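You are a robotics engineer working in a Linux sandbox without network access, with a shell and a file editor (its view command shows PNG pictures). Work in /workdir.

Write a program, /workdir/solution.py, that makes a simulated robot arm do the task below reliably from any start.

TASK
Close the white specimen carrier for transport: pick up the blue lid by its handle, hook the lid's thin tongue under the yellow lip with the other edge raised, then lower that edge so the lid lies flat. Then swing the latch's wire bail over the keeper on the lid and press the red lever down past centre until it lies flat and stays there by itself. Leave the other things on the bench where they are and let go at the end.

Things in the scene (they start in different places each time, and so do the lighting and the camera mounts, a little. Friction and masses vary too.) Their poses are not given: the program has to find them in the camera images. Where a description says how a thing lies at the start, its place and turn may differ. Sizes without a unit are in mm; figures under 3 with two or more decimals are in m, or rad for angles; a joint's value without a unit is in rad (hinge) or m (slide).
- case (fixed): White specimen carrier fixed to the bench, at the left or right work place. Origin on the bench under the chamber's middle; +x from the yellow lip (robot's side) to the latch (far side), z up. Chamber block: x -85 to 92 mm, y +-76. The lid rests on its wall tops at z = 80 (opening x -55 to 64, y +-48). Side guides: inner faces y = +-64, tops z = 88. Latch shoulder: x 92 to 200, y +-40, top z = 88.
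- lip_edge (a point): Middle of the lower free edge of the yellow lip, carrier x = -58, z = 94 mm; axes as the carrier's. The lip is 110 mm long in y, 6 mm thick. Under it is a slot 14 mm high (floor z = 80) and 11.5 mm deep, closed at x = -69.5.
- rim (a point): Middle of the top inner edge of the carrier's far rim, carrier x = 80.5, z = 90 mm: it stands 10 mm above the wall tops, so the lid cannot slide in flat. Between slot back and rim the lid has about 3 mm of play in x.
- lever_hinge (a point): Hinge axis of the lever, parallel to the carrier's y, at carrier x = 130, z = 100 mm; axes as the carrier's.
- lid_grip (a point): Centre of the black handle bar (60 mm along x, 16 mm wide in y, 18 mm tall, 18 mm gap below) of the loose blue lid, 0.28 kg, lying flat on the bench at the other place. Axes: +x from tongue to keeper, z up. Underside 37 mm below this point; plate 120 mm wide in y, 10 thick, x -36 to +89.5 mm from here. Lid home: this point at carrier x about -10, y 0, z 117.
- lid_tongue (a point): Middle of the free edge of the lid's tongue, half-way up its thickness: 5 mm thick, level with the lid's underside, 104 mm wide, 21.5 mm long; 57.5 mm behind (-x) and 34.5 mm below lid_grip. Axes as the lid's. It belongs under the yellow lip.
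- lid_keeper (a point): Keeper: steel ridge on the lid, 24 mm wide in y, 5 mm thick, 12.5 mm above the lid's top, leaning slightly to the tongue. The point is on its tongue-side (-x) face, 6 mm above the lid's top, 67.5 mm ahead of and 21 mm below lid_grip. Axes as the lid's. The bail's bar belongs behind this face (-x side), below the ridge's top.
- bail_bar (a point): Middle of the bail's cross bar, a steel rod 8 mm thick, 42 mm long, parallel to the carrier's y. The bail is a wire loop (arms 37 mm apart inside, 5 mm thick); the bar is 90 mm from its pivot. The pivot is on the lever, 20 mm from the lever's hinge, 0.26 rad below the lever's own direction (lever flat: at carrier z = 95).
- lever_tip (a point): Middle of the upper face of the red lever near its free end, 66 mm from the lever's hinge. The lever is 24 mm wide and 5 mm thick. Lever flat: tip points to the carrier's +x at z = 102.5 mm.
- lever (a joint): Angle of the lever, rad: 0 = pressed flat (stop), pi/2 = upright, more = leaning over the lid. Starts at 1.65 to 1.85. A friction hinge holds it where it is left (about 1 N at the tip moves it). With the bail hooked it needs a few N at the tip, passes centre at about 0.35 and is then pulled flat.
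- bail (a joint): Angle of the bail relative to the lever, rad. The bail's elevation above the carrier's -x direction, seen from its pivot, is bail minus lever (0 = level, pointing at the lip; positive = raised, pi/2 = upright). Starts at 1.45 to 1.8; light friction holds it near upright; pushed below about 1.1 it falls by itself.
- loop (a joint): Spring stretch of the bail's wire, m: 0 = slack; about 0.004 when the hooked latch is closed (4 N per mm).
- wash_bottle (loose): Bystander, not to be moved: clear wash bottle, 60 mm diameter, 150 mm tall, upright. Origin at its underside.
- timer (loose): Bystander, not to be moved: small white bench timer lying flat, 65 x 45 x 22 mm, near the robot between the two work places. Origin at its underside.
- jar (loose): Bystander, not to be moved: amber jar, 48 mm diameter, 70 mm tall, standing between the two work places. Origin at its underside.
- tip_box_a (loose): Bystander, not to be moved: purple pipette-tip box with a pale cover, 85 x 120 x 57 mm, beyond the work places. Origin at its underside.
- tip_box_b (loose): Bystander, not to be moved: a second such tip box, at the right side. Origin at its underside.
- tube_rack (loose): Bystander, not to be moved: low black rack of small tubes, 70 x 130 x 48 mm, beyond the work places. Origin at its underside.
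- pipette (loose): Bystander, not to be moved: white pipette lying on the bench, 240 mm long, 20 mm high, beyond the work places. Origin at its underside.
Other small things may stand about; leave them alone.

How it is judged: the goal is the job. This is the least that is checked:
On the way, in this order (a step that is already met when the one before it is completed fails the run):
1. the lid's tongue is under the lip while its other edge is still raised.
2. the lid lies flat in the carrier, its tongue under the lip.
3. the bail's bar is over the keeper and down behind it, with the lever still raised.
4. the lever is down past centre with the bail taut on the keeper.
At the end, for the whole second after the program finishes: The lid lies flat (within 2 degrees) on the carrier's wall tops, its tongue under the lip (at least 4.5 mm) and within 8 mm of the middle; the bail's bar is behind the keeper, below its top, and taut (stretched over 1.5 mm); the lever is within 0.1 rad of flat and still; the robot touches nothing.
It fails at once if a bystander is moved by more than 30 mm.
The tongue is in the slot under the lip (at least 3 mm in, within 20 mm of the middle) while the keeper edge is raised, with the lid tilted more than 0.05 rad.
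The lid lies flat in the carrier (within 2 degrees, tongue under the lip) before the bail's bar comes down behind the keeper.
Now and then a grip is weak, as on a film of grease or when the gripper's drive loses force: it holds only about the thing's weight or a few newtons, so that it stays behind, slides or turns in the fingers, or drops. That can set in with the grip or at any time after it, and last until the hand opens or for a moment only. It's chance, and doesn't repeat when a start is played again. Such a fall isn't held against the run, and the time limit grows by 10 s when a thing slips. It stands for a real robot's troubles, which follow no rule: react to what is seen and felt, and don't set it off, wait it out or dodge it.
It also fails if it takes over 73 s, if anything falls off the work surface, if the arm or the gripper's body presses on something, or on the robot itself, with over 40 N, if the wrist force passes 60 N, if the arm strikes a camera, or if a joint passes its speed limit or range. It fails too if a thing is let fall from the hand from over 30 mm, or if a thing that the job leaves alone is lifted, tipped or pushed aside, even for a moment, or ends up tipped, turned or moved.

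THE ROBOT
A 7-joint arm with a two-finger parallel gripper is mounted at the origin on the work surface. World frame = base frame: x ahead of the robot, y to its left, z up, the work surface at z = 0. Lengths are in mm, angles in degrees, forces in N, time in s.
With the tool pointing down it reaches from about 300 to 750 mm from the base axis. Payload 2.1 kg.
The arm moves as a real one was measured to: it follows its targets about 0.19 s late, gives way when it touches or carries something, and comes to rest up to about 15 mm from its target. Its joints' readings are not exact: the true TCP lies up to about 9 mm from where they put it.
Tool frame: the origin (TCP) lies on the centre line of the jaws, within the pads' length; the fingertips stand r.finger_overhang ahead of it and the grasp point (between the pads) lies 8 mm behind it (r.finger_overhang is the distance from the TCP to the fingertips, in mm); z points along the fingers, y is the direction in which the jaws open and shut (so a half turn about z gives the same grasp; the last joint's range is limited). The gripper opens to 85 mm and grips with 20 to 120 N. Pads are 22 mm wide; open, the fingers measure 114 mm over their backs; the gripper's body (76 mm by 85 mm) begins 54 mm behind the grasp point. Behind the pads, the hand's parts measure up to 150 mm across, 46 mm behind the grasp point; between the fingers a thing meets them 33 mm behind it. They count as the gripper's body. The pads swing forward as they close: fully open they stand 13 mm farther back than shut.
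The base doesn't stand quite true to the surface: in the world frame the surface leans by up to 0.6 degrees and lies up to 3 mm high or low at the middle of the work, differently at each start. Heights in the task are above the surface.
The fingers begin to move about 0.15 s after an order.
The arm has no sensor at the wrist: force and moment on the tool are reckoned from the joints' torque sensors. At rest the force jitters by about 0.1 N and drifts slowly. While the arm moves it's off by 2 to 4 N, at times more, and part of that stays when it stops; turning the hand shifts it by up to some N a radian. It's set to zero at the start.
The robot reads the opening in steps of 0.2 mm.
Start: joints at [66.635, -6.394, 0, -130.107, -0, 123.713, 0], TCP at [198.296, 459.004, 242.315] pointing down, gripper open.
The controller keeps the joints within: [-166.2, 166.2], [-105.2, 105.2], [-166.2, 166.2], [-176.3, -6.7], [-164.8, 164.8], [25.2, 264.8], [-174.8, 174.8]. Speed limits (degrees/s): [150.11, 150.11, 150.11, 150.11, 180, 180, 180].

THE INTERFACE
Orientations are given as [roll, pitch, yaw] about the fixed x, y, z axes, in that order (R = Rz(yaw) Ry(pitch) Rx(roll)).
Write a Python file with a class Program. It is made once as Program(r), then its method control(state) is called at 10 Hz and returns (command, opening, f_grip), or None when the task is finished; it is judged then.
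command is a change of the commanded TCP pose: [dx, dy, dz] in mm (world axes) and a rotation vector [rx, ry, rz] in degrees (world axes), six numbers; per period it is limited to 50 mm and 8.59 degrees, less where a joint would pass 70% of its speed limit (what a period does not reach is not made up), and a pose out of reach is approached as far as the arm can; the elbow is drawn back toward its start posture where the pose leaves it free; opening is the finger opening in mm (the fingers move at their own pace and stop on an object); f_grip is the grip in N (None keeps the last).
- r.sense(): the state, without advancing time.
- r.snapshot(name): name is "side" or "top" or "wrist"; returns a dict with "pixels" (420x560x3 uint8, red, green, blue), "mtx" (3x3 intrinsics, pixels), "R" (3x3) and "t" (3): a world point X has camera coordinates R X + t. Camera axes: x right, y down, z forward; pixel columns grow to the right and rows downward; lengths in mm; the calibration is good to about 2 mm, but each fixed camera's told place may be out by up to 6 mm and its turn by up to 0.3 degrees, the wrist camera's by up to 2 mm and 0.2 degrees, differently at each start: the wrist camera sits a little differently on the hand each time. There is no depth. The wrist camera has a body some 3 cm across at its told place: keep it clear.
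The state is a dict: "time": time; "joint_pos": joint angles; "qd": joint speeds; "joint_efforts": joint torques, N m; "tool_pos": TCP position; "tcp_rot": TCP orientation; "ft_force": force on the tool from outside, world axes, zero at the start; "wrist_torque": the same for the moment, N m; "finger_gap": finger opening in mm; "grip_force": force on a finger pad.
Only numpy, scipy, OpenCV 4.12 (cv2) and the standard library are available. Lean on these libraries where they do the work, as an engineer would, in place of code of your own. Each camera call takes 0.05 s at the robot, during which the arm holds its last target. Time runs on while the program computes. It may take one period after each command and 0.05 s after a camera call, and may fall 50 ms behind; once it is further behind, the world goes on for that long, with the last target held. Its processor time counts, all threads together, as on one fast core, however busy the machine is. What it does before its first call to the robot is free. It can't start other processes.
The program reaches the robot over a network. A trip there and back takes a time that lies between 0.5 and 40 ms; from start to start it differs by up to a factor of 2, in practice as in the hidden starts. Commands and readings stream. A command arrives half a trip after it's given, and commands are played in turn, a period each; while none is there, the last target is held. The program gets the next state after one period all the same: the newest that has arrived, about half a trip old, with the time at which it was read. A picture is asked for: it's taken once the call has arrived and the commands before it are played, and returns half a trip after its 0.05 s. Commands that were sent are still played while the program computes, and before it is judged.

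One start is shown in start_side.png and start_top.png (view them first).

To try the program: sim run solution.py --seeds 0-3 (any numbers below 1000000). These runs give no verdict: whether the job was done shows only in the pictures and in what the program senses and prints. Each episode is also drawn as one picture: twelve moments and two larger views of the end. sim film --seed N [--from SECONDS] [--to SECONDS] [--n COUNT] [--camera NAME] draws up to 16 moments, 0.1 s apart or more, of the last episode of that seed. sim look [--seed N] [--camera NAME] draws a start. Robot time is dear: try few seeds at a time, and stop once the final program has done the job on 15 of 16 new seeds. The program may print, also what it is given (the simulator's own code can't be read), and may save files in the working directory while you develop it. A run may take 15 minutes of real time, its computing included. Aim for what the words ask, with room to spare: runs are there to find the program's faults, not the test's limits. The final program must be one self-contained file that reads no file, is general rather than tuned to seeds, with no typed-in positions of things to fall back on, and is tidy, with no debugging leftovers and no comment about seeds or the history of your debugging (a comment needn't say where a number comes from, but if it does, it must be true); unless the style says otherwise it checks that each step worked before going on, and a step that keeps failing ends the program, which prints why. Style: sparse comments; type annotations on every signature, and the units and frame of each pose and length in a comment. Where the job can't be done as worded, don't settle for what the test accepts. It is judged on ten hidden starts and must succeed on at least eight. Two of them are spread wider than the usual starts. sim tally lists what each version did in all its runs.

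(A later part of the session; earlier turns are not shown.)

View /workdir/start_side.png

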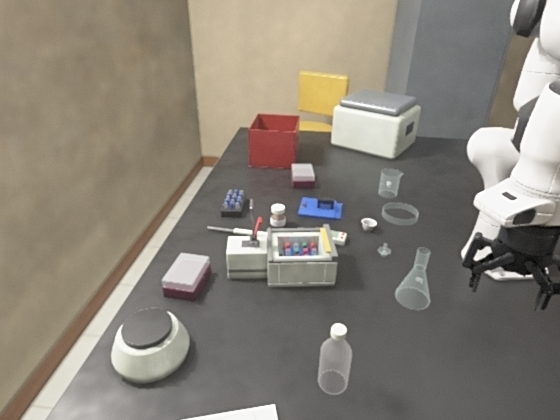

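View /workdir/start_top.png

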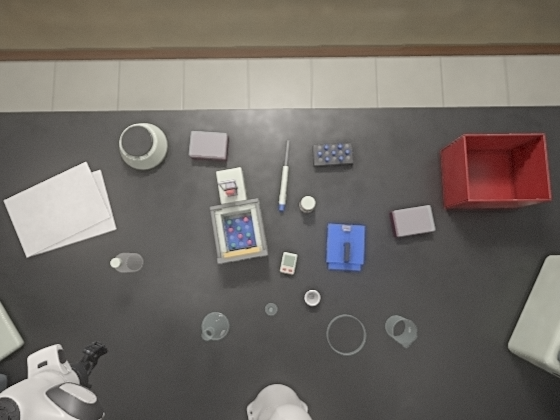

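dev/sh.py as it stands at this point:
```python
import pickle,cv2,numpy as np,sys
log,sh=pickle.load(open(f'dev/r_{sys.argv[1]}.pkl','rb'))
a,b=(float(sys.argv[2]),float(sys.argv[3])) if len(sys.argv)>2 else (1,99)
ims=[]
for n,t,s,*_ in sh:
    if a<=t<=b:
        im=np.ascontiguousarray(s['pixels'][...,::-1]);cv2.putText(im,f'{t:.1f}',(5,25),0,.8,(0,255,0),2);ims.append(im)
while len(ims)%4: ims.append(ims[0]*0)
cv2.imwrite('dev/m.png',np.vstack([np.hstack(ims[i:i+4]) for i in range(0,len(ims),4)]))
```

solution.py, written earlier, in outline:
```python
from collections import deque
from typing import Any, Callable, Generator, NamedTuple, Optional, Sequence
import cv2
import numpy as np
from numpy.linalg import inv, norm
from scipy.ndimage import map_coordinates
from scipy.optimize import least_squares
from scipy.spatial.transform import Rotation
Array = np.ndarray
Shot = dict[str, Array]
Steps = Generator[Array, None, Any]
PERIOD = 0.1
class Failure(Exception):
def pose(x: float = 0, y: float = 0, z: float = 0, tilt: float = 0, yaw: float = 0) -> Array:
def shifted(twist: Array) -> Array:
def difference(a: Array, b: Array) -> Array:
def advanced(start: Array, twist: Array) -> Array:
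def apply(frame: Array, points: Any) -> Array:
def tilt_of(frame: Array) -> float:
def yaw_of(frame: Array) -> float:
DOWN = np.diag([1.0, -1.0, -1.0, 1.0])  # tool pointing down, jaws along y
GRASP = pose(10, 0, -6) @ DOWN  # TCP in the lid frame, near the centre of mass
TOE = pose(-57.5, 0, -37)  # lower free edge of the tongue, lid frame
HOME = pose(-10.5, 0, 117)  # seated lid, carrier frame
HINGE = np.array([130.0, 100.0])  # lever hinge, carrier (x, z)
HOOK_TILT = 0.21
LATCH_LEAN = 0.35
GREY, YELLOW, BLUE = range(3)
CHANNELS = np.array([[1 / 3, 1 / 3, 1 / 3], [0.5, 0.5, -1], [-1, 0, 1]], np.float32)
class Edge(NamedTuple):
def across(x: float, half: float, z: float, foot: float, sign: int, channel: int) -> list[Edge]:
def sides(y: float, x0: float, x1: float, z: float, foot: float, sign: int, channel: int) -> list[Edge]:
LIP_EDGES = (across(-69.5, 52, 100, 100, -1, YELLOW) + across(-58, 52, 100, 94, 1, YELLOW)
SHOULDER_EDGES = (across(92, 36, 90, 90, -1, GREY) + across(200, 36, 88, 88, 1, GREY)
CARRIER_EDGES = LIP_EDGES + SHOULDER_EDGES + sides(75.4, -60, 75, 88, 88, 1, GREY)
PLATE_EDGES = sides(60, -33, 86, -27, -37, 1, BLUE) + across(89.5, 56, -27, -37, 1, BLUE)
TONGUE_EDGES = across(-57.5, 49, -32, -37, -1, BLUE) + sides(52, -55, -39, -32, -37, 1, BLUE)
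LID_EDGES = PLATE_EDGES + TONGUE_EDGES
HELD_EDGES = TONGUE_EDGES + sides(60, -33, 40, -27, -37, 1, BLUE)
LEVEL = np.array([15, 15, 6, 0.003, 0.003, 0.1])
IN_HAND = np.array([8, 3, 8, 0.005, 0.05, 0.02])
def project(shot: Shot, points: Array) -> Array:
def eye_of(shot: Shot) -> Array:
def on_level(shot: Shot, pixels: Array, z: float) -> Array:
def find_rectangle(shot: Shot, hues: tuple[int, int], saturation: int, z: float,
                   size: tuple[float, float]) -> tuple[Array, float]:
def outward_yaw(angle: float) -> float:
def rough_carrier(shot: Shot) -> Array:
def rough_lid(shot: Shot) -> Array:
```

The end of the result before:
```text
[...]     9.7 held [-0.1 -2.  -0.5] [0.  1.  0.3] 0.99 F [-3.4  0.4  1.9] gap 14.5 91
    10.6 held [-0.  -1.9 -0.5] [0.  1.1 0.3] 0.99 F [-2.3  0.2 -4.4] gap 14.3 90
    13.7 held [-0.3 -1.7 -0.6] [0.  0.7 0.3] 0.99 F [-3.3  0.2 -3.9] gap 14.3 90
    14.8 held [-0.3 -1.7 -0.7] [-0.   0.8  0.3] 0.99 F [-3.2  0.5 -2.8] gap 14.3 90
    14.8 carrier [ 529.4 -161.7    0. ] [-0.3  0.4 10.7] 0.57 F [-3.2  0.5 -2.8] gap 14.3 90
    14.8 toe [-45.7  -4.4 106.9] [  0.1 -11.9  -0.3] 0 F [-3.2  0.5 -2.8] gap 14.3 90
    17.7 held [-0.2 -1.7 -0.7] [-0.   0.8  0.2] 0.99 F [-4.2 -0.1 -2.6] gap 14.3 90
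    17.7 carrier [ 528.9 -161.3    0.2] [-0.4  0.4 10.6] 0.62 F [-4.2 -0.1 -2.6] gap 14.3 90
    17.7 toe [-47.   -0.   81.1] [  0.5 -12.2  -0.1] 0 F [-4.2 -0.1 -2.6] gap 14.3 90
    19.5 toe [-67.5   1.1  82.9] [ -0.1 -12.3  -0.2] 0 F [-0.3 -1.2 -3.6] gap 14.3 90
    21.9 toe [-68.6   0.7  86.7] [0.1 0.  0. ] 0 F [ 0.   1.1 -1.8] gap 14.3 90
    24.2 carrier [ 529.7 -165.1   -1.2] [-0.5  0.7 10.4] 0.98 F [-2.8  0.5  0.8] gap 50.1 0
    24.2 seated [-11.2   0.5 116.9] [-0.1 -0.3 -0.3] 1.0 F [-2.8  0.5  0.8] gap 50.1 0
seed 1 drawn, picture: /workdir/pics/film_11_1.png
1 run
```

```bash
cd /workdir; python3 dev/sh.py 13313.95; cat > dev/lg.py <<'E'
import pickle,numpy as np,sys
sys.path.insert(0,'.')
from solution import *
np.set_printoptions(precision=1,suppress=True,linewidth=190)
log,sh=pickle.load(open(f'dev/r_{sys.argv[1]}.pkl','rb'))
for st,w,tr,C,H in log[::int(sys.argv[4]) if len(sys.argv)>4 else 1]:
    if float(sys.argv[2])<=st['time']<=float(sys.argv[3]):
        T=shifted(np.r_[st['tool_pos'],Rotation.from_euler('xyz',st['tcp_rot'],degrees=True).as_rotvec()])
        off=H@TOE if st['finger_gap']>8 else pose(z=11)@DOWN
        f=lambda T:np.r_[(inv(C)@T@off)[:3,3],np.degrees(tilt_of(inv(C)@T@off))]
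        print(f"{st['time']:.1f}",f(w),f(T),'trim',tr[:3]@C[:3,:3],np.degrees(tr[3:]@C[:3,:3]),'F',st['ft_force']@C[:3,:3],st['wrist_torque']@C[:3,:3],round(st['finger_gap'],1))
E
python3 dev/lg.py 13313.95 14 23; python3 dev/lg.py 13313.95 25 34 2
```

View /workdir/dev/m.png

View /workdir/pics/film_11_1.png

```text
14.1 [-49.    0.  112.9  12.1] [-56.5   5.2 126.7  11.8] trim [ 9.5 -3.8  7. ] [-0.3 -1.4  0.4] F [-3.3  1.1 -2.5] [0.  0.5 0. ] 14.3
14.2 [-47.5   0.  109.3  12.1] [-54.4   4.2 124.1  12. ] trim [ 9.6 -4.6  7. ] [-0.3 -1.5  0.4] F [-2.5  0.7 -2.7] [0.  0.5 0. ] 14.3
14.3 [-47.   0. 108.  12.] [-52.3   3.1 120.   12.1] trim [ 9.7 -5.2  7. ] [-0.3 -1.5  0.3] F [-4.5  1.1 -2.9] [ 0.   0.5 -0. ] 14.3
14.4 [-47.   0. 108.  12.] [-50.4   2.  115.1  12.1] trim [ 9.8 -5.6  7. ] [-0.4 -1.5  0.3] F [-4.1  0.7 -3.4] [ 0.   0.6 -0. ] 14.3
14.5 [-47.   0. 108.  12.] [-48.8   1.1 110.5  12. ] trim [ 9.9 -5.8  7. ] [-0.4 -1.5  0.3] F [-3.7  0.8 -3.7] [ 0.   0.5 -0. ] 14.3
14.6 [-47.   0. 108.  12.] [-47.6   0.2 107.5  11.9] trim [10.  -5.9  7.2] [-0.4 -1.6  0.3] F [-2.5  1.3 -3.3] [0.  0.5 0.1] 14.3
14.7 [-47.   0. 108.  12.] [-46.8  -0.5 106.4  11.9] trim [ 9.9 -5.8  7.6] [-0.3 -1.6  0.3] F [-2.6  1.5 -3.1] [0.  0.5 0.1] 14.3
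14.8 [-46.6  -3.3 107.5  12. ] [-45.7  -4.4 106.9  11.9] trim [ 9.7 -5.7  7.9] [-0.3 -1.6  0.3] F [-3.   1.1 -2.8] [0.1 0.5 0. ] 14.3
15.0 [-46.8  -3.  105.3  12. ] [-44.8  -4.9 107.5  12.1] trim [ 9.4 -5.4  8. ] [-0.3 -1.6  0.3] F [-3.4  1.7 -3. ] [0.  0.5 0.1] 14.3
15.1 [-47.1  -2.6 102.   12. ] [-44.7  -4.9 107.5  12.1] trim [ 9.1 -5.1  8.1] [-0.4 -1.6  0.3] F [-3.4  1.4 -3.3] [0.  0.5 0. ] 14.3
15.2 [-47.5  -2.   97.8  12. ] [-44.5  -4.6 107.4  12.1] trim [ 8.7 -4.8  8.2] [-0.4 -1.6  0.3] F [-3.7  0.9 -3. ] [ 0.   0.5 -0. ] 14.3
15.3 [-48.   -1.4  93.4  12. ] [-44.1  -4.3 106.9  12.1] trim [ 8.2 -4.6  8. ] [-0.4 -1.5  0.3] F [-3.1  0.9 -3.6] [ 0.   0.6 -0. ] 14.3
15.4 [-48.4  -0.9  89.3  12. ] [-43.6  -4.2 105.3  12.1] trim [ 7.6 -4.3  7.6] [-0.4 -1.5  0.3] F [-2.7  0.3 -2.7] [ 0.   0.5 -0. ] 14.3
15.5 [-48.7  -0.4  86.   12. ] [-43.5  -4.  102.1  12.1] trim [ 6.8 -3.9  7.1] [-0.4 -1.5  0.3] F [-2.5 -0.3 -2.3] [ 0.   0.5 -0.1] 14.3
15.6 [-48.9  -0.1  83.8  12. ] [-44.1  -3.5  97.5  12.1] trim [ 6.1 -3.6  6.6] [-0.4 -1.5  0.3] F [-2.9  0.  -3.2] [ 0.   0.5 -0.1] 14.3
15.7 [-49.   0.  83.  12.] [-45.1  -2.7  92.4  12. ] trim [ 5.5 -3.3  6.3] [-0.4 -1.5  0.3] F [-3.1  0.5 -3.4] [ 0.   0.5 -0. ] 14.3
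15.8 [-49.   0.  83.  12.] [-46.2  -1.8  87.8  11.9] trim [ 5.  -3.   6.2] [-0.4 -1.5  0.2] F [-2.8  1.7 -3.1] [0.  0.5 0.1] 14.3
15.9 [-49.   0.  83.  12.] [-47.2  -1.2  84.5  11.9] trim [ 4.6 -2.8  6.3] [-0.4 -1.5  0.2] F [-4.   1.  -3.4] [ 0.   0.5 -0. ] 14.3
16.0 [-49.   0.  83.  12.] [-47.9  -0.8  82.9  11.9] trim [ 4.4 -2.7  6.4] [-0.4 -1.6  0.2] F [-3.7  1.  -3.2] [ 0.   0.5 -0. ] 14.3
16.1 [-49.   0.  83.  12.] [-48.1  -0.7  82.4  11.9] trim [ 4.2 -2.6  6.6] [-0.4 -1.6  0.2] F [-4.1  0.4 -2.7] [ 0.   0.5 -0.1] 14.3
16.2 [-49.   0.  83.  12.] [-47.9  -0.7  82.3  12. ] trim [ 3.9 -2.4  6.7] [-0.4 -1.6  0.2] F [-3.9  0.3 -2.7] [ 0.   0.5 -0.1] 14.3
16.3 [-49.   0.  83.  12.] [-47.8  -0.7  82.3  12. ] trim [ 3.7 -2.2  6.8] [-0.4 -1.6  0.2] F [-4.1  0.5 -2.5] [ 0.   0.5 -0.1] 14.3
16.4 [-49.   0.  83.  12.] [-47.7  -0.7  82.2  12. ] trim [ 3.4 -2.1  7. ] [-0.4 -1.6  0.2] F [-4.   0.4 -2.5] [ 0.   0.5 -0.1] 14.3
16.5 [-49.   0.  83.  12.] [-47.7  -0.5  82.   12.1] trim [ 3.2 -2.   7.2] [-0.5 -1.6  0.3] F [-3.9  0.3 -2.5] [ 0.   0.5 -0.1] 14.3
16.6 [-49.   0.  83.  12.] [-47.7  -0.3  81.8  12.1] trim [ 2.9 -1.9  7.4] [-0.5 -1.6  0.3] F [-4.   0.5 -2.6] [ 0.   0.5 -0.1] 14.3
16.7 [-49.   0.  83.  12.] [-47.7  -0.1  81.7  12.1] trim [ 2.7 -1.8  7.7] [-0.5 -1.6  0.3] F [-4.   0.7 -2.3] [ 0.   0.5 -0. ] 14.3
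16.8 [-49.   0.  83.  12.] [-47.7   0.   81.5  12.1] trim [ 2.4 -1.8  7.9] [-0.5 -1.5  0.3] F [-4.1  0.5 -2.2] [ 0.   0.5 -0.1] 14.3
16.9 [-49.   0.  83.  12.] [-47.6   0.2  81.5  12.2] trim [ 2.2 -1.8  8.2] [-0.6 -1.5  0.3] F [-4.1  0.7 -2.3] [ 0.   0.5 -0. ] 14.3
17.0 [-49.   0.  83.  12.] [-47.6   0.3  81.4  12.2] trim [ 1.9 -1.8  8.5] [-0.6 -1.5  0.3] F [-4.2  0.5 -2.4] [ 0.   0.5 -0.1] 14.3
17.1 [-49.   0.  83.  12.] [-47.5   0.4  81.4  12.2] trim [ 1.6 -1.8  8.8] [-0.7 -1.5  0.3] F [-4.2  0.3 -2.2] [ 0.   0.5 -0.1] 14.3
17.2 [-49.   0.  83.  12.] [-47.5   0.5  81.3  12.2] trim [ 1.4 -1.8  9.1] [-0.7 -1.4  0.3] F [-4.2  0.6 -2.2] [ 0.   0.5 -0.1] 14.3
17.3 [-49.   0.  83.  12.] [-47.4   0.5  81.3  12.2] trim [ 1.1 -1.9  9.4] [-0.8 -1.4  0.4] F [-4.3  0.7 -2.2] [ 0.   0.5 -0. ] 14.3
17.4 [-49.   0.  83.  12.] [-47.4   0.6  81.3  12.2] trim [ 0.8 -1.9  9.7] [-0.9 -1.3  0.4] F [-4.   0.6 -2.4] [ 0.   0.5 -0. ] 14.3
17.5 [-49.   0.  83.  12.] [-47.3   0.7  81.3  12.2] trim [ 0.5 -2.  10. ] [-0.9 -1.3  0.4] F [-4.   0.6 -2.3] [ 0.   0.5 -0. ] 14.3
17.6 [-49.   0.  83.  12.] [-47.3   0.7  81.3  12.3] trim [ 0.2 -2.  10.3] [-1.  -1.3  0.4] F [-4.1  0.6 -2.4] [ 0.   0.5 -0. ] 14.3
17.7 [-49.1  -0.6  82.9  12. ] [-47.   -0.   81.1  12.2] trim [-0.1 -2.1 10.6] [-1.1 -1.2  0.4] F [-4.1  0.7 -2.6] [ 0.   0.5 -0. ] 14.3
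17.8 [-50.4  -0.6  82.8  12. ] [-47.2  -0.6  81.2  12.1] trim [-0.4 -2.1 10.9] [-1.1 -1.2  0.4] F [-3.4  1.6 -2.2] [0.  0.5 0. ] 14.3
17.9 [-52.4  -0.5  82.7  12. ] [-47.4  -0.9  81.2  12.1] trim [-0.6 -2.1 11.2] [-1.2 -1.2  0.3] F [-3.5  1.4 -2.3] [0.  0.5 0. ] 14.3
18.0 [-55.   -0.4  82.6  12. ] [-47.9  -1.2  81.2  12.1] trim [-0.8 -2.  11.5] [-1.2 -1.1  0.3] F [-3.4  1.5 -2.7] [0.  0.5 0. ] 14.3
18.1 [-57.8  -0.3  82.4  12. ] [-49.   -1.4  81.2  12. ] trim [-1.  -1.9 11.9] [-1.2 -1.1  0.2] F [-2.6  0.3 -2.5] [ 0.   0.5 -0. ] 14.3
18.2 [-60.7  -0.2  82.3  12. ] [-50.9  -1.5  81.3  12. ] trim [-1.1 -1.7 12.1] [-1.2 -1.1  0.2] F [-2.4 -0.2 -2.6] [ 0.   0.5 -0.1] 14.3
18.3 [-63.2  -0.1  82.2  12. ] [-53.4  -1.4  81.4  12. ] trim [-1.2 -1.6 12.4] [-1.2 -1.1  0.1] F [-2.5  0.2 -2.4] [ 0.   0.5 -0.1] 14.3
18.4 [-65.2  -0.1  82.1  12. ] [-56.2  -1.2  81.7  12. ] trim [-1.3 -1.4 12.6] [-1.2 -1.1  0.1] F [-3.4  0.6 -3.2] [ 0.   0.5 -0. ] 14.3
18.5 [-66.6  -0.   82.   12. ] [-59.2  -0.9  81.9  12. ] trim [-1.4 -1.3 12.6] [-1.3 -1.1  0.1] F [-2.6  0.7 -3.4] [ 0.   0.5 -0. ] 14.3
18.6 [-67.  -0.  82.  12.] [-62.   -0.4  82.2  12. ] trim [-1.4 -1.2 12.7] [-1.3 -1.1  0.1] F [-1.9  0.3 -3.1] [ 0.   0.5 -0. ] 14.3
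18.7 [-67.6  -0.   81.9  12. ] [-64.4   0.1  82.5  12. ] trim [-1.4 -1.2 12.7] [-1.3 -1.1  0.2] F [-1.9 -0.4 -3.9] [ 0.1  0.6 -0.1] 14.3
18.8 [-69.   -0.   81.5  12. ] [-66.1   0.6  82.8  12. ] trim [-1.4 -1.2 12.7] [-1.3 -1.2  0.2] F [-2.1 -0.2 -3.5] [ 0.1  0.5 -0.1] 14.3
18.9 [-70.4  -0.   81.1  12. ] [-67.1   0.9  82.9  12. ] trim [-1.4 -1.2 12.7] [-1.3 -1.2  0.2] F [-2.2 -0.8 -3.3] [ 0.   0.5 -0.1] 14.3
19.0 [-71.  -0.  81.  12.] [-67.4   1.   83.   12.1] trim [-1.4 -1.2 12.7] [-1.3 -1.1  0.3] F [-1.4 -1.  -3.6] [ 0.   0.3 -0.1] 14.3
19.1 [-71.  -0.  81.  12.] [-67.4   1.1  82.9  12.2] trim [-1.4 -1.2 12.7] [-1.3 -1.1  0.3] F [-1.  -0.9 -3.2] [ 0.   0.2 -0.1] 14.3
19.2 [-71.  -0.  81.  12.] [-67.5   1.1  82.9  12.2] trim [-1.4 -1.2 12.7] [-1.3 -1.1  0.4] F [-0.8 -0.9 -3.1] [ 0.   0.1 -0.1] 14.3
19.3 [-71.  -0.  81.  12.] [-67.5   1.1  82.9  12.3] trim [-1.4 -1.2 12.7] [-1.3 -1.   0.5] F [-0.3 -0.9 -3.6] [ 0.   0.1 -0.1] 14.3
19.4 [-71.  -0.  81.  12.] [-67.5   1.1  82.9  12.3] trim [-1.4 -1.2 12.7] [-1.2 -1.   0.5] F [-0.3 -1.  -3.8] [ 0.   0.1 -0.1] 14.3
19.5 [-71.   -0.   81.   11.9] [-67.5   1.1  82.9  12.3] trim [-1.4 -1.2 12.7] [-1.2 -0.9  0.5] F [-0.5 -1.1 -3.7] [ 0.1  0.1 -0.1] 14.3
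19.7 [-71.   -0.   80.9  11.7] [-67.5   1.1  82.9  12.3] trim [-1.4 -1.2 12.7] [-1.2 -0.9  0.6] F [-0.8 -0.9 -3.5] [ 0.1  0.2 -0.1] 14.3
19.8 [-71.    0.   80.9  11.2] [-67.5   1.1  82.9  12.3] trim [-1.4 -1.2 12.7] [-1.1 -0.8  0.6] F [-0.9 -0.8 -3.5] [ 0.1  0.2 -0.1] 14.3
19.9 [-71.   -0.   80.8  10.6] [-67.5   0.9  82.9  12.3] trim [-1.4 -1.2 12.7] [-1.1 -0.7  0.6] F [-0.7 -0.8 -3.4] [ 0.1  0.2 -0.1] 14.3
20.0 [-71.   -0.   80.6   9.9] [-67.6   0.6  83.   12.2] trim [-1.4 -1.2 12.7] [-1.  -0.7  0.6] F [ 0.  -0.4 -3.5] [ 0.2 -0.1 -0.2] 14.3
20.1 [-71.   -0.   80.5   9. ] [-67.5   0.5  83.1  12.1] trim [-1.4 -1.2 12.7] [-0.9 -0.5  0.5] F [ 0.3 -0.1 -3.7] [ 0.2 -0.3 -0.2] 14.3
20.2 [-71.   -0.   80.3   8.1] [-67.5   0.5  83.4  11.9] trim [-1.4 -1.2 12.7] [-0.7 -0.3  0.4] F [-0.1  0.  -4. ] [ 0.2 -0.3 -0.2] 14.3
20.3 [-71.    0.   80.2   7.1] [-67.7   0.5  84.3  11.5] trim [-1.4 -1.2 12.7] [-0.5 -0.1  0.3] F [ 1.  -0.1 -5.5] [ 0.  -0.6 -0.2] 14.3
20.4 [-71.  -0.  80.   6.] [-67.7   0.7  85.9  10.8] trim [-1.4 -1.2 12.7] [-0.3  0.2  0.2] F [ 1.6  0.4 -5.4] [ 0.  -0.6 -0.2] 14.3
20.5 [-71.    0.   79.8   5. ] [-68.    1.   87.1   9.9] trim [-1.4 -1.2 12.7] [-0.1  0.5  0.1] F [ 1.8 -0.4 -5.5] [-0.1 -0.9 -0.2] 14.3
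20.6 [-71.   -0.   79.7   4. ] [-68.    1.   87.1   8.8] trim [-1.4 -1.2 12.7] [-0.   0.8  0. ] F [ 1.3 -0.9 -4. ] [-0.1 -0.9 -0.3] 14.3
20.7 [-71.    0.   79.5   3. ] [-68.1   1.   87.1   7.6] trim [-1.4 -1.2 12.7] [ 0.1  1.  -0. ] F [ 0.7 -0.2 -2.6] [-0.1 -1.  -0.2] 14.3
20.8 [-71.   -0.   79.4   2.1] [-68.2   1.   87.1   6.3] trim [-1.4 -1.2 12.7] [ 0.2  1.2 -0.1] F [ 1.1 -0.2 -3.7] [-0.  -1.  -0.2] 14.3
20.9 [-71.   -0.   79.2   1.4] [-68.3   0.9  87.    5.1] trim [-1.4 -1.2 12.7] [ 0.2  1.3 -0.1] F [ 0.4  0.5 -4. ] [ 0.  -0.9 -0.1] 14.3
21.0 [-71.   -0.   79.1   0.8] [-68.4   0.9  87.    4. ] trim [-1.4 -1.2 12.7] [ 0.1  1.5 -0.1] F [ 1.5  0.3 -3.1] [-0.  -0.9 -0.1] 14.3
21.1 [-71.   -0.   79.1   0.4] [-68.4   0.8  86.9   2.9] trim [-1.4 -1.2 12.7] [ 0.1  1.6 -0.1] F [ 0.5 -0.4 -3. ] [-0.1 -0.9 -0.2] 14.3
21.2 [-71.   -0.   79.    0.1] [-68.5   0.8  86.8   2.1] trim [-1.4 -1.2 12.7] [ 0.1  1.6 -0.2] F [ 1.5 -0.5 -3.1] [-0.1 -0.8 -0.1] 14.3
21.3 [-71.   0.  79.   0.] [-68.5   0.8  86.7   1.3] trim [-1.4 -1.2 12.7] [-0.   1.7 -0.2] F [ 0.6  0.9 -2.2] [-0.  -0.9 -0. ] 14.3
21.4 [-71.   0.  79.   0.] [-68.5   0.7  86.7   0.7] trim [-1.4 -1.2 12.7] [-0.1  1.7 -0.2] F [ 0.3  0.7 -1.8] [-0.  -0.8 -0. ] 14.3
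21.5 [-71.   0.  79.   0.] [-68.5   0.7  86.6   0.4] trim [-1.4 -1.2 12.7] [-0.1  1.8 -0.2] F [-0.   1.1 -1.8] [ 0.  -0.8 -0. ] 14.3
21.6 [-71.   0.  79.   0.] [-68.5   0.7  86.6   0.1] trim [-1.4 -1.2 12.7] [-0.2  1.8 -0.2] F [ 0.3  0.9 -1.6] [ 0.1 -0.8 -0. ] 14.3
21.7 [-71.   0.  79.   0.] [-68.5   0.7  86.6   0. ] trim [-1.4 -1.2 12.7] [-0.2  1.8 -0.2] F [ 0.1  0.9 -1.8] [ 0.1 -0.8 -0. ] 14.3
21.8 [-71.   0.  79.   0.] [-68.6   0.7  86.6   0. ] trim [-1.4 -1.2 12.7] [-0.2  1.8 -0.2] F [ 0.5  1.1 -1.8] [ 0.1 -0.9 -0. ] 14.3
21.9 [-71.   0.  79.   0.] [-68.6   0.7  86.7  -0. ] trim [-1.4 -1.2 12.7] [-0.3  1.8 -0.2] F [ 0.2  1.1 -1.8] [ 0.1 -0.9 -0. ] 14.3
22.1 [-71.   0.  79.   0.] [-68.6   0.7  86.7  -0.1] trim [-1.4 -1.2 12.7] [-0.3  1.8 -0.2] F [ 0.4  1.  -2. ] [ 0.1 -0.9 -0. ] 14.3
22.2 [-71.   0.  79.   0.] [-68.6   0.7  86.7  -0.1] trim [-1.4 -1.2 12.7] [-0.3  1.8 -0.2] F [-2.1  0.4  0.7] [ 0.  -0.1 -0. ] 16.8
22.3 [-71.   0.  79.   0.] [-70.    0.9  86.8  -0.4] trim [-1.4 -1.2 12.7] [-0.3  1.7 -0.3] F [-2.1  0.2  1.1] [ 0.  -0.1 -0. ] 31.5
22.4 [-71.   0.  79.   0.] [-70.5   0.9  87.   -0.5] trim [-1.4 -1.2 12.7] [-0.3  1.6 -0.3] F [-2.2  0.4  1.1] [ 0. -0. -0.] 46.4
22.5 [-71.   0.  79.   0.] [-70.5   0.9  87.   -0.5] trim [-1.4 -1.2 12.7] [-0.3  1.5 -0.3] F [-2.1  0.6  1.1] [ 0. -0. -0.] 50.1
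22.6 [-70.9  -0.1  81.5  -0. ] [-70.5   0.9  87.   -0.5] trim [-1.6 -1.4 11.2] [-0.4  1.4 -0.3] F [-2.1  0.9  1.1] [ 0. -0.  0.] 50.1
22.7 [-70.5  -0.4  88.4  -0.2] [-70.5   0.9  87.   -0.5] trim [-1.7 -1.6  9.7] [-0.4  1.3 -0.3] F [-2.1  0.8  1. ] [ 0. -0.  0.] 50.1
22.8 [-69.9  -0.8  98.5  -0.3] [-70.5   0.9  87.   -0.5] trim [-1.9 -1.7  8.2] [-0.4  1.2 -0.3] F [-2.1  0.8  1.1] [ 0. -0.  0.] 50.1
22.9 [-69.3  -1.2 109.6  -0.5] [-70.    0.6  87.4  -0.5] trim [-2.1 -1.9  6.9] [-0.4  1.1 -0.3] F [-2.   1.   0.9] [ 0. -0.  0.] 50.1
23.0 [-68.8  -1.6 119.7  -0.7] [-69.    0.1  89.9  -0.5] trim [-2.1 -1.9  6.9] [-0.4  1.1 -0.3] F [-3.5  1.5  0. ] [0.1 0.  0. ] 50.1
25.1 [182.   -0.  233.9  20.1] [144.1   2.  238.9  14.4] trim [-2.6 -0.6  2.6] [-0.5  1.4 -0.4] F [-2.3  0.9 -0.2] [0.1 0.3 0. ] 0.0
25.4 [182.    0.  209.9  20.1] [169.6  -0.2 233.8  17.3] trim [ 0.2 -0.7  3.9] [-0.2  0.6 -0. ] F [-2.8  1.1 -1.1] [0.1 0.4 0. ] 0.0
25.6 [182.   -0.  195.   20.1] [174.1  -0.9 227.1  18. ] trim [ 0.2 -0.7  3.9] [-0.2  0.6 -0. ] F [-3.2  0.7  0. ] [ 0.1  0.4 -0. ] 0.0
25.8 [177.8  -0.  194.8  20.1] [177.6  -1.3 205.4  18.3] trim [ 1.  -0.5  3.4] [-0.1  0.2  0.1] F [-2.7  0.8 -0.7] [0.1 0.4 0. ] 0.0
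26.0 [166.    0.  194.2  20.1] [178.3  -1.4 193.5  18.3] trim [2.3 0.1 3.7] [ 0.1 -0.5  0.3] F [-2.   0.6 -0.6] [ 0.1  0.4 -0. ] 0.0
26.2 [148.5  -0.  193.3  20.1] [178.2  -2.  191.6  19.1] trim [1.6 0.7 4.6] [ 0.2 -1.   0.4] F [-3.7  1.1 -0.3] [ 0.   0.4 -0. ] 0.0
26.4 [128.4  -0.  192.2  20.1] [168.2  -3.5 189.4  19.7] trim [0.4 1.3 5.4] [ 0.2 -1.1  0.4] F [-1.7  1.1 -0.8] [0.1 0.4 0. ] 0.0
26.6 [109.2  -0.  191.2  20.1] [149.4  -3.7 190.3  20.1] trim [0.4 1.3 5.4] [ 0.2 -1.1  0.4] F [-2.7  0.9 -0.7] [0.  0.5 0. ] 0.0
26.8 [ 94.3   0.  190.5  20.1] [127.9  -3.3 190.7  20.1] trim [0.4 1.3 5.4] [ 0.2 -1.1  0.4] F [-2.8 -0.2 -0.3] [ 0.   0.5 -0.1] 0.0
27.0 [ 86.1  -0.  190.1  20.1] [109.   -2.5 190.   20. ] trim [-1.6  2.4  5.8] [-0.  -1.1  0.4] F [-3.1  1.  -1.4] [0.1 0.6 0. ] 0.0
27.2 [ 85.    0.  190.   20.1] [ 94.9  -1.2 189.6  20. ] trim [-3.2  3.   6.2] [-0.2 -1.1  0.3] F [-2.7 -0.6 -0.7] [ 0.   0.5 -0.1] 0.0
27.4 [ 85.    0.  190.   20.1] [ 87.2   1.  190.   20. ] trim [-4.1  2.9  6.3] [-0.3 -1.1  0.3] F [-2.8  1.1 -1.1] [0.1 0.5 0. ] 0.0
27.6 [ 85.    0.  190.   20.1] [ 84.5   1.8 190.5  20.1] trim [-4.1  2.2  6.1] [-0.3 -1.1  0.3] F [-2.8  0.4 -1.2] [ 0.1  0.5 -0. ] 0.0
27.8 [ 85.    0.  190.   20.1] [ 84.    1.9 190.3  20.1] trim [-3.7  1.5  5.9] [-0.4 -1.1  0.2] F [-2.7  0.6 -0.6] [ 0.   0.5 -0. ] 0.0
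28.0 [ 85.1   0.  187.8  20.1] [ 84.    1.8 190.3  20.1] trim [-3.3  0.8  5.8] [-0.4 -1.1  0.2] F [-2.5  0.9 -0.6] [0.  0.5 0. ] 0.0
28.2 [ 86.1  -0.  172.9  20.1] [ 84.1   1.7 190.3  20.1] trim [-2.9  0.1  5.7] [-0.4 -1.1  0.2] F [-2.2  0.6 -0.8] [0.  0.5 0. ] 0.0
28.4 [ 87.2  -0.  154.2  20.1] [ 82.5   1.7 186.8  20.2] trim [-2.1 -0.6  5. ] [-0.4 -1.   0.2] F [-3.5 -0.2  0.2] [ 0.   0.4 -0.1] 0.0
28.6 [ 87.7   0.  145.9  20.1] [ 80.6   0.8 172.   20.2] trim [-0.9 -0.8  4. ] [-0.4 -1.   0.2] F [-3.5  0.8 -0.4] [0.1 0.5 0. ] 0.0
28.8 [ 87.7   0.  145.9  20.1] [ 81.1  -0.3 153.3  19.9] trim [ 1.6 -0.7  2.6] [-0.3 -1.   0.3] F [-3.3  1.2 -1.2] [0.1 0.5 0. ] 0.0
29.1 [ 88.9  -0.  146.6  20.1] [ 82.2   0.7 145.   19.8] trim [ 3.9 -0.8  2.6] [-0.3 -1.1  0.3] F [-1.8  1.4 -0.6] [0.1 0.5 0.1] 0.0
29.3 [ 92.4  -0.  148.6  20.1] [ 83.6   1.  146.2  20. ] trim [ 5.8 -1.2  2.7] [-0.2 -1.1  0.3] F [-3.6  1.3 -0.5] [0.  0.5 0. ] 0.0
29.5 [ 98.3  -0.  151.3  20.1] [ 87.4   0.5 149.1  20.3] trim [ 6.9 -1.5  2.1] [-0.1 -1.1  0.2] F [-3.2  1.2 -0.1] [0.  0.4 0. ] 0.0
29.7 [106.5  -0.  153.8  20.1] [ 93.8  -0.8 151.8  20.8] trim [ 7.2 -1.3  1.1] [ 0.1 -0.8  0.1] F [-3.6  0.  -0.7] [ 0.1  0.5 -0.1] 0.0
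29.9 [116.9  -0.  155.2  20.1] [102.5  -2.3 153.8  21.3] trim [ 6.8 -0.6  0.4] [ 0.3 -0.4 -0. ] F [-3.4  0.6 -1.4] [ 0.1  0.6 -0. ] 0.0
30.1 [128.7  -0.  154.6  20.1] [112.1  -1.6 154.9  21.4] trim [5.8 0.2 0.1] [ 0.4  0.2 -0.1] F [-6.1 -0.1  0.6] [-0.2  0.7 -0.1] 0.0
30.3 [140.9  -0.  151.3  20.1] [120.9  -1.6 155.4  20.9] trim [5.5 0.8 0. ] [ 0.4  0.6 -0.1] F [-5.9 -0.  -0.8] [-0.3  0.8 -0.1] 0.0
30.5 [152.4  -0.  145.4  20.1] [132.1  -0.8 154.1  20.6] trim [ 5.6  1.3 -0. ] [ 0.4  0.8 -0.1] F [-4.3 -0.3  0. ] [-0.3  0.8 -0.1] 0.0
30.7 [162.1  -0.  137.2  20.1] [144.4   0.3 150.1  20.4] trim [ 5.7  1.2 -0.2] [ 0.2  1.  -0.1] F [-4.9 -0.2  0.4] [-0.3  0.7 -0.1] 0.0
30.9 [169.5  -0.  128.   20.1] [155.3   0.4 143.6  20.2] trim [ 5.8  1.1 -0.4] [ 0.2  1.  -0.1] F [-4.9 -0.9  0.7] [-0.3  0.8 -0.2] 0.0
31.1 [174.3  -0.  118.7  20.1] [164.    0.5 135.5  20. ] trim [ 6.   1.  -0.7] [ 0.1  1.  -0.1] F [-4.8 -0.1  1.6] [-0.3  0.6 -0.1] 0.0
31.3 [176.3  -0.  113.6  20.1] [170.4   0.9 126.   19.7] trim [ 6.2  0.7 -1.1] [-0.1  0.9 -0.1] F [-4.6 -1.3  0.9] [-0.2  0.5 -0.2] 0.0
31.5 [177.7  -0.  109.7  20.1] [174.    2.2 116.6  19.3] trim [ 6.6 -0.  -1.1] [-0.3  0.6 -0.2] F [-3.9 -1.   0.6] [-0.2  0.5 -0.2] 0.0
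31.7 [178.4  -0.  107.1  20.1] [175.6   2.9 110.6  19. ] trim [ 6.9 -1.  -0.5] [-0.5  0.2 -0.3] F [-3.7  0.8 -0.6] [ 0.   0.5 -0. ] 0.0
31.9 [178.7  -0.  106.3  20.1] [177.2   3.4 106.6  19.1] trim [ 7.2 -2.3  0.3] [-0.8 -0.2 -0.4] F [-7.1  2.1  3.4] [0.3 1.  0.1] -0.0
32.1 [178.7  -0.  106.3  20.1] [178.9   2.  106.9  19.5] trim [ 7.2 -2.3  0.3] [-0.9 -0.4 -0.5] F [-3.6  0.8 -0.7] [ 0.   0.5 -0. ] 0.0
32.3 [178.7  -0.  106.3  20.1] [180.2   0.9 107.   19.8] trim [ 7.2 -2.3  0.3] [-1.  -0.6 -0.5] F [-3.8  0.9  0. ] [ 0.   0.4 -0. ] 0.0
32.6 [175.3  -0.  119.7  20.1] [181.1   0.  106.9  20.1] trim [ 6.3 -2.5  0.1] [-1.  -0.6 -0.5] F [-5.1  1.6  0.5] [0.2 0.5 0. ] -0.0
32.8 [168.4  -0.  146.6  20.1] [181.5  -0.2 107.4  20.1] trim [ 5.8 -2.4 -0.1] [-1.  -0.6 -0.5] F [-4.5  1.3 -0.8] [0.  0.5 0. ] 0.0
33.0 [165.   -0.  160.   20.1] [185.1  -2.2 121.4  21.1] trim [ 5.8 -2.4 -0.1] [-1.  -0.6 -0.5] F [-3.5 -0.1 -1.1] [ 0.1  0.5 -0.1] 0.0
33.2 [152.9  -0.  173.8  20.1] [185.6  -3.1 147.9  21.9] trim [ 2.2 -1.9  0.9] [-0.8 -0.2 -0.5] F [-3.2  0.7  1.1] [ 0.   0.4 -0. ] 0.0
33.4 [ 76.   -2.  154.1  19.3] [122.7  -5.4 117.9  21. ] trim [-1.4 -1.3  1.3] [-0.6  0.2 -0.5] F [-2.5 -0.4 -1.2] [ 0.1  0.5 -0.1] 17.0
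33.6 [ 72.7  -2.  157.9  19.3] [103.3  -6.1 133.9  20.3] trim [-1.4 -1.3  1.3] [-0.6  0.2 -0.5] F [-3.8  1.  -1.5] [ 0.1  0.6 -0. ] 47.0
33.8 [ 72.7  -2.  157.9  19.3] [ 86.4  -6.3 154.4  20.1] trim [-6.3  0.7  2.3] [-0.4  0.5 -0.1] F [-3.1  0.7 -0.3] [0.1 0.5 0. ] 75.8
34.0 [ 72.7  -2.  157.9  19.3] [ 78.7  -3.3 157.8  19.8] trim [-8.   1.3  2.1] [-0.2  0.7  0.1] F [-1.9 -0.5 -0.7] [ 0.1  0.5 -0.1] 85.1
```

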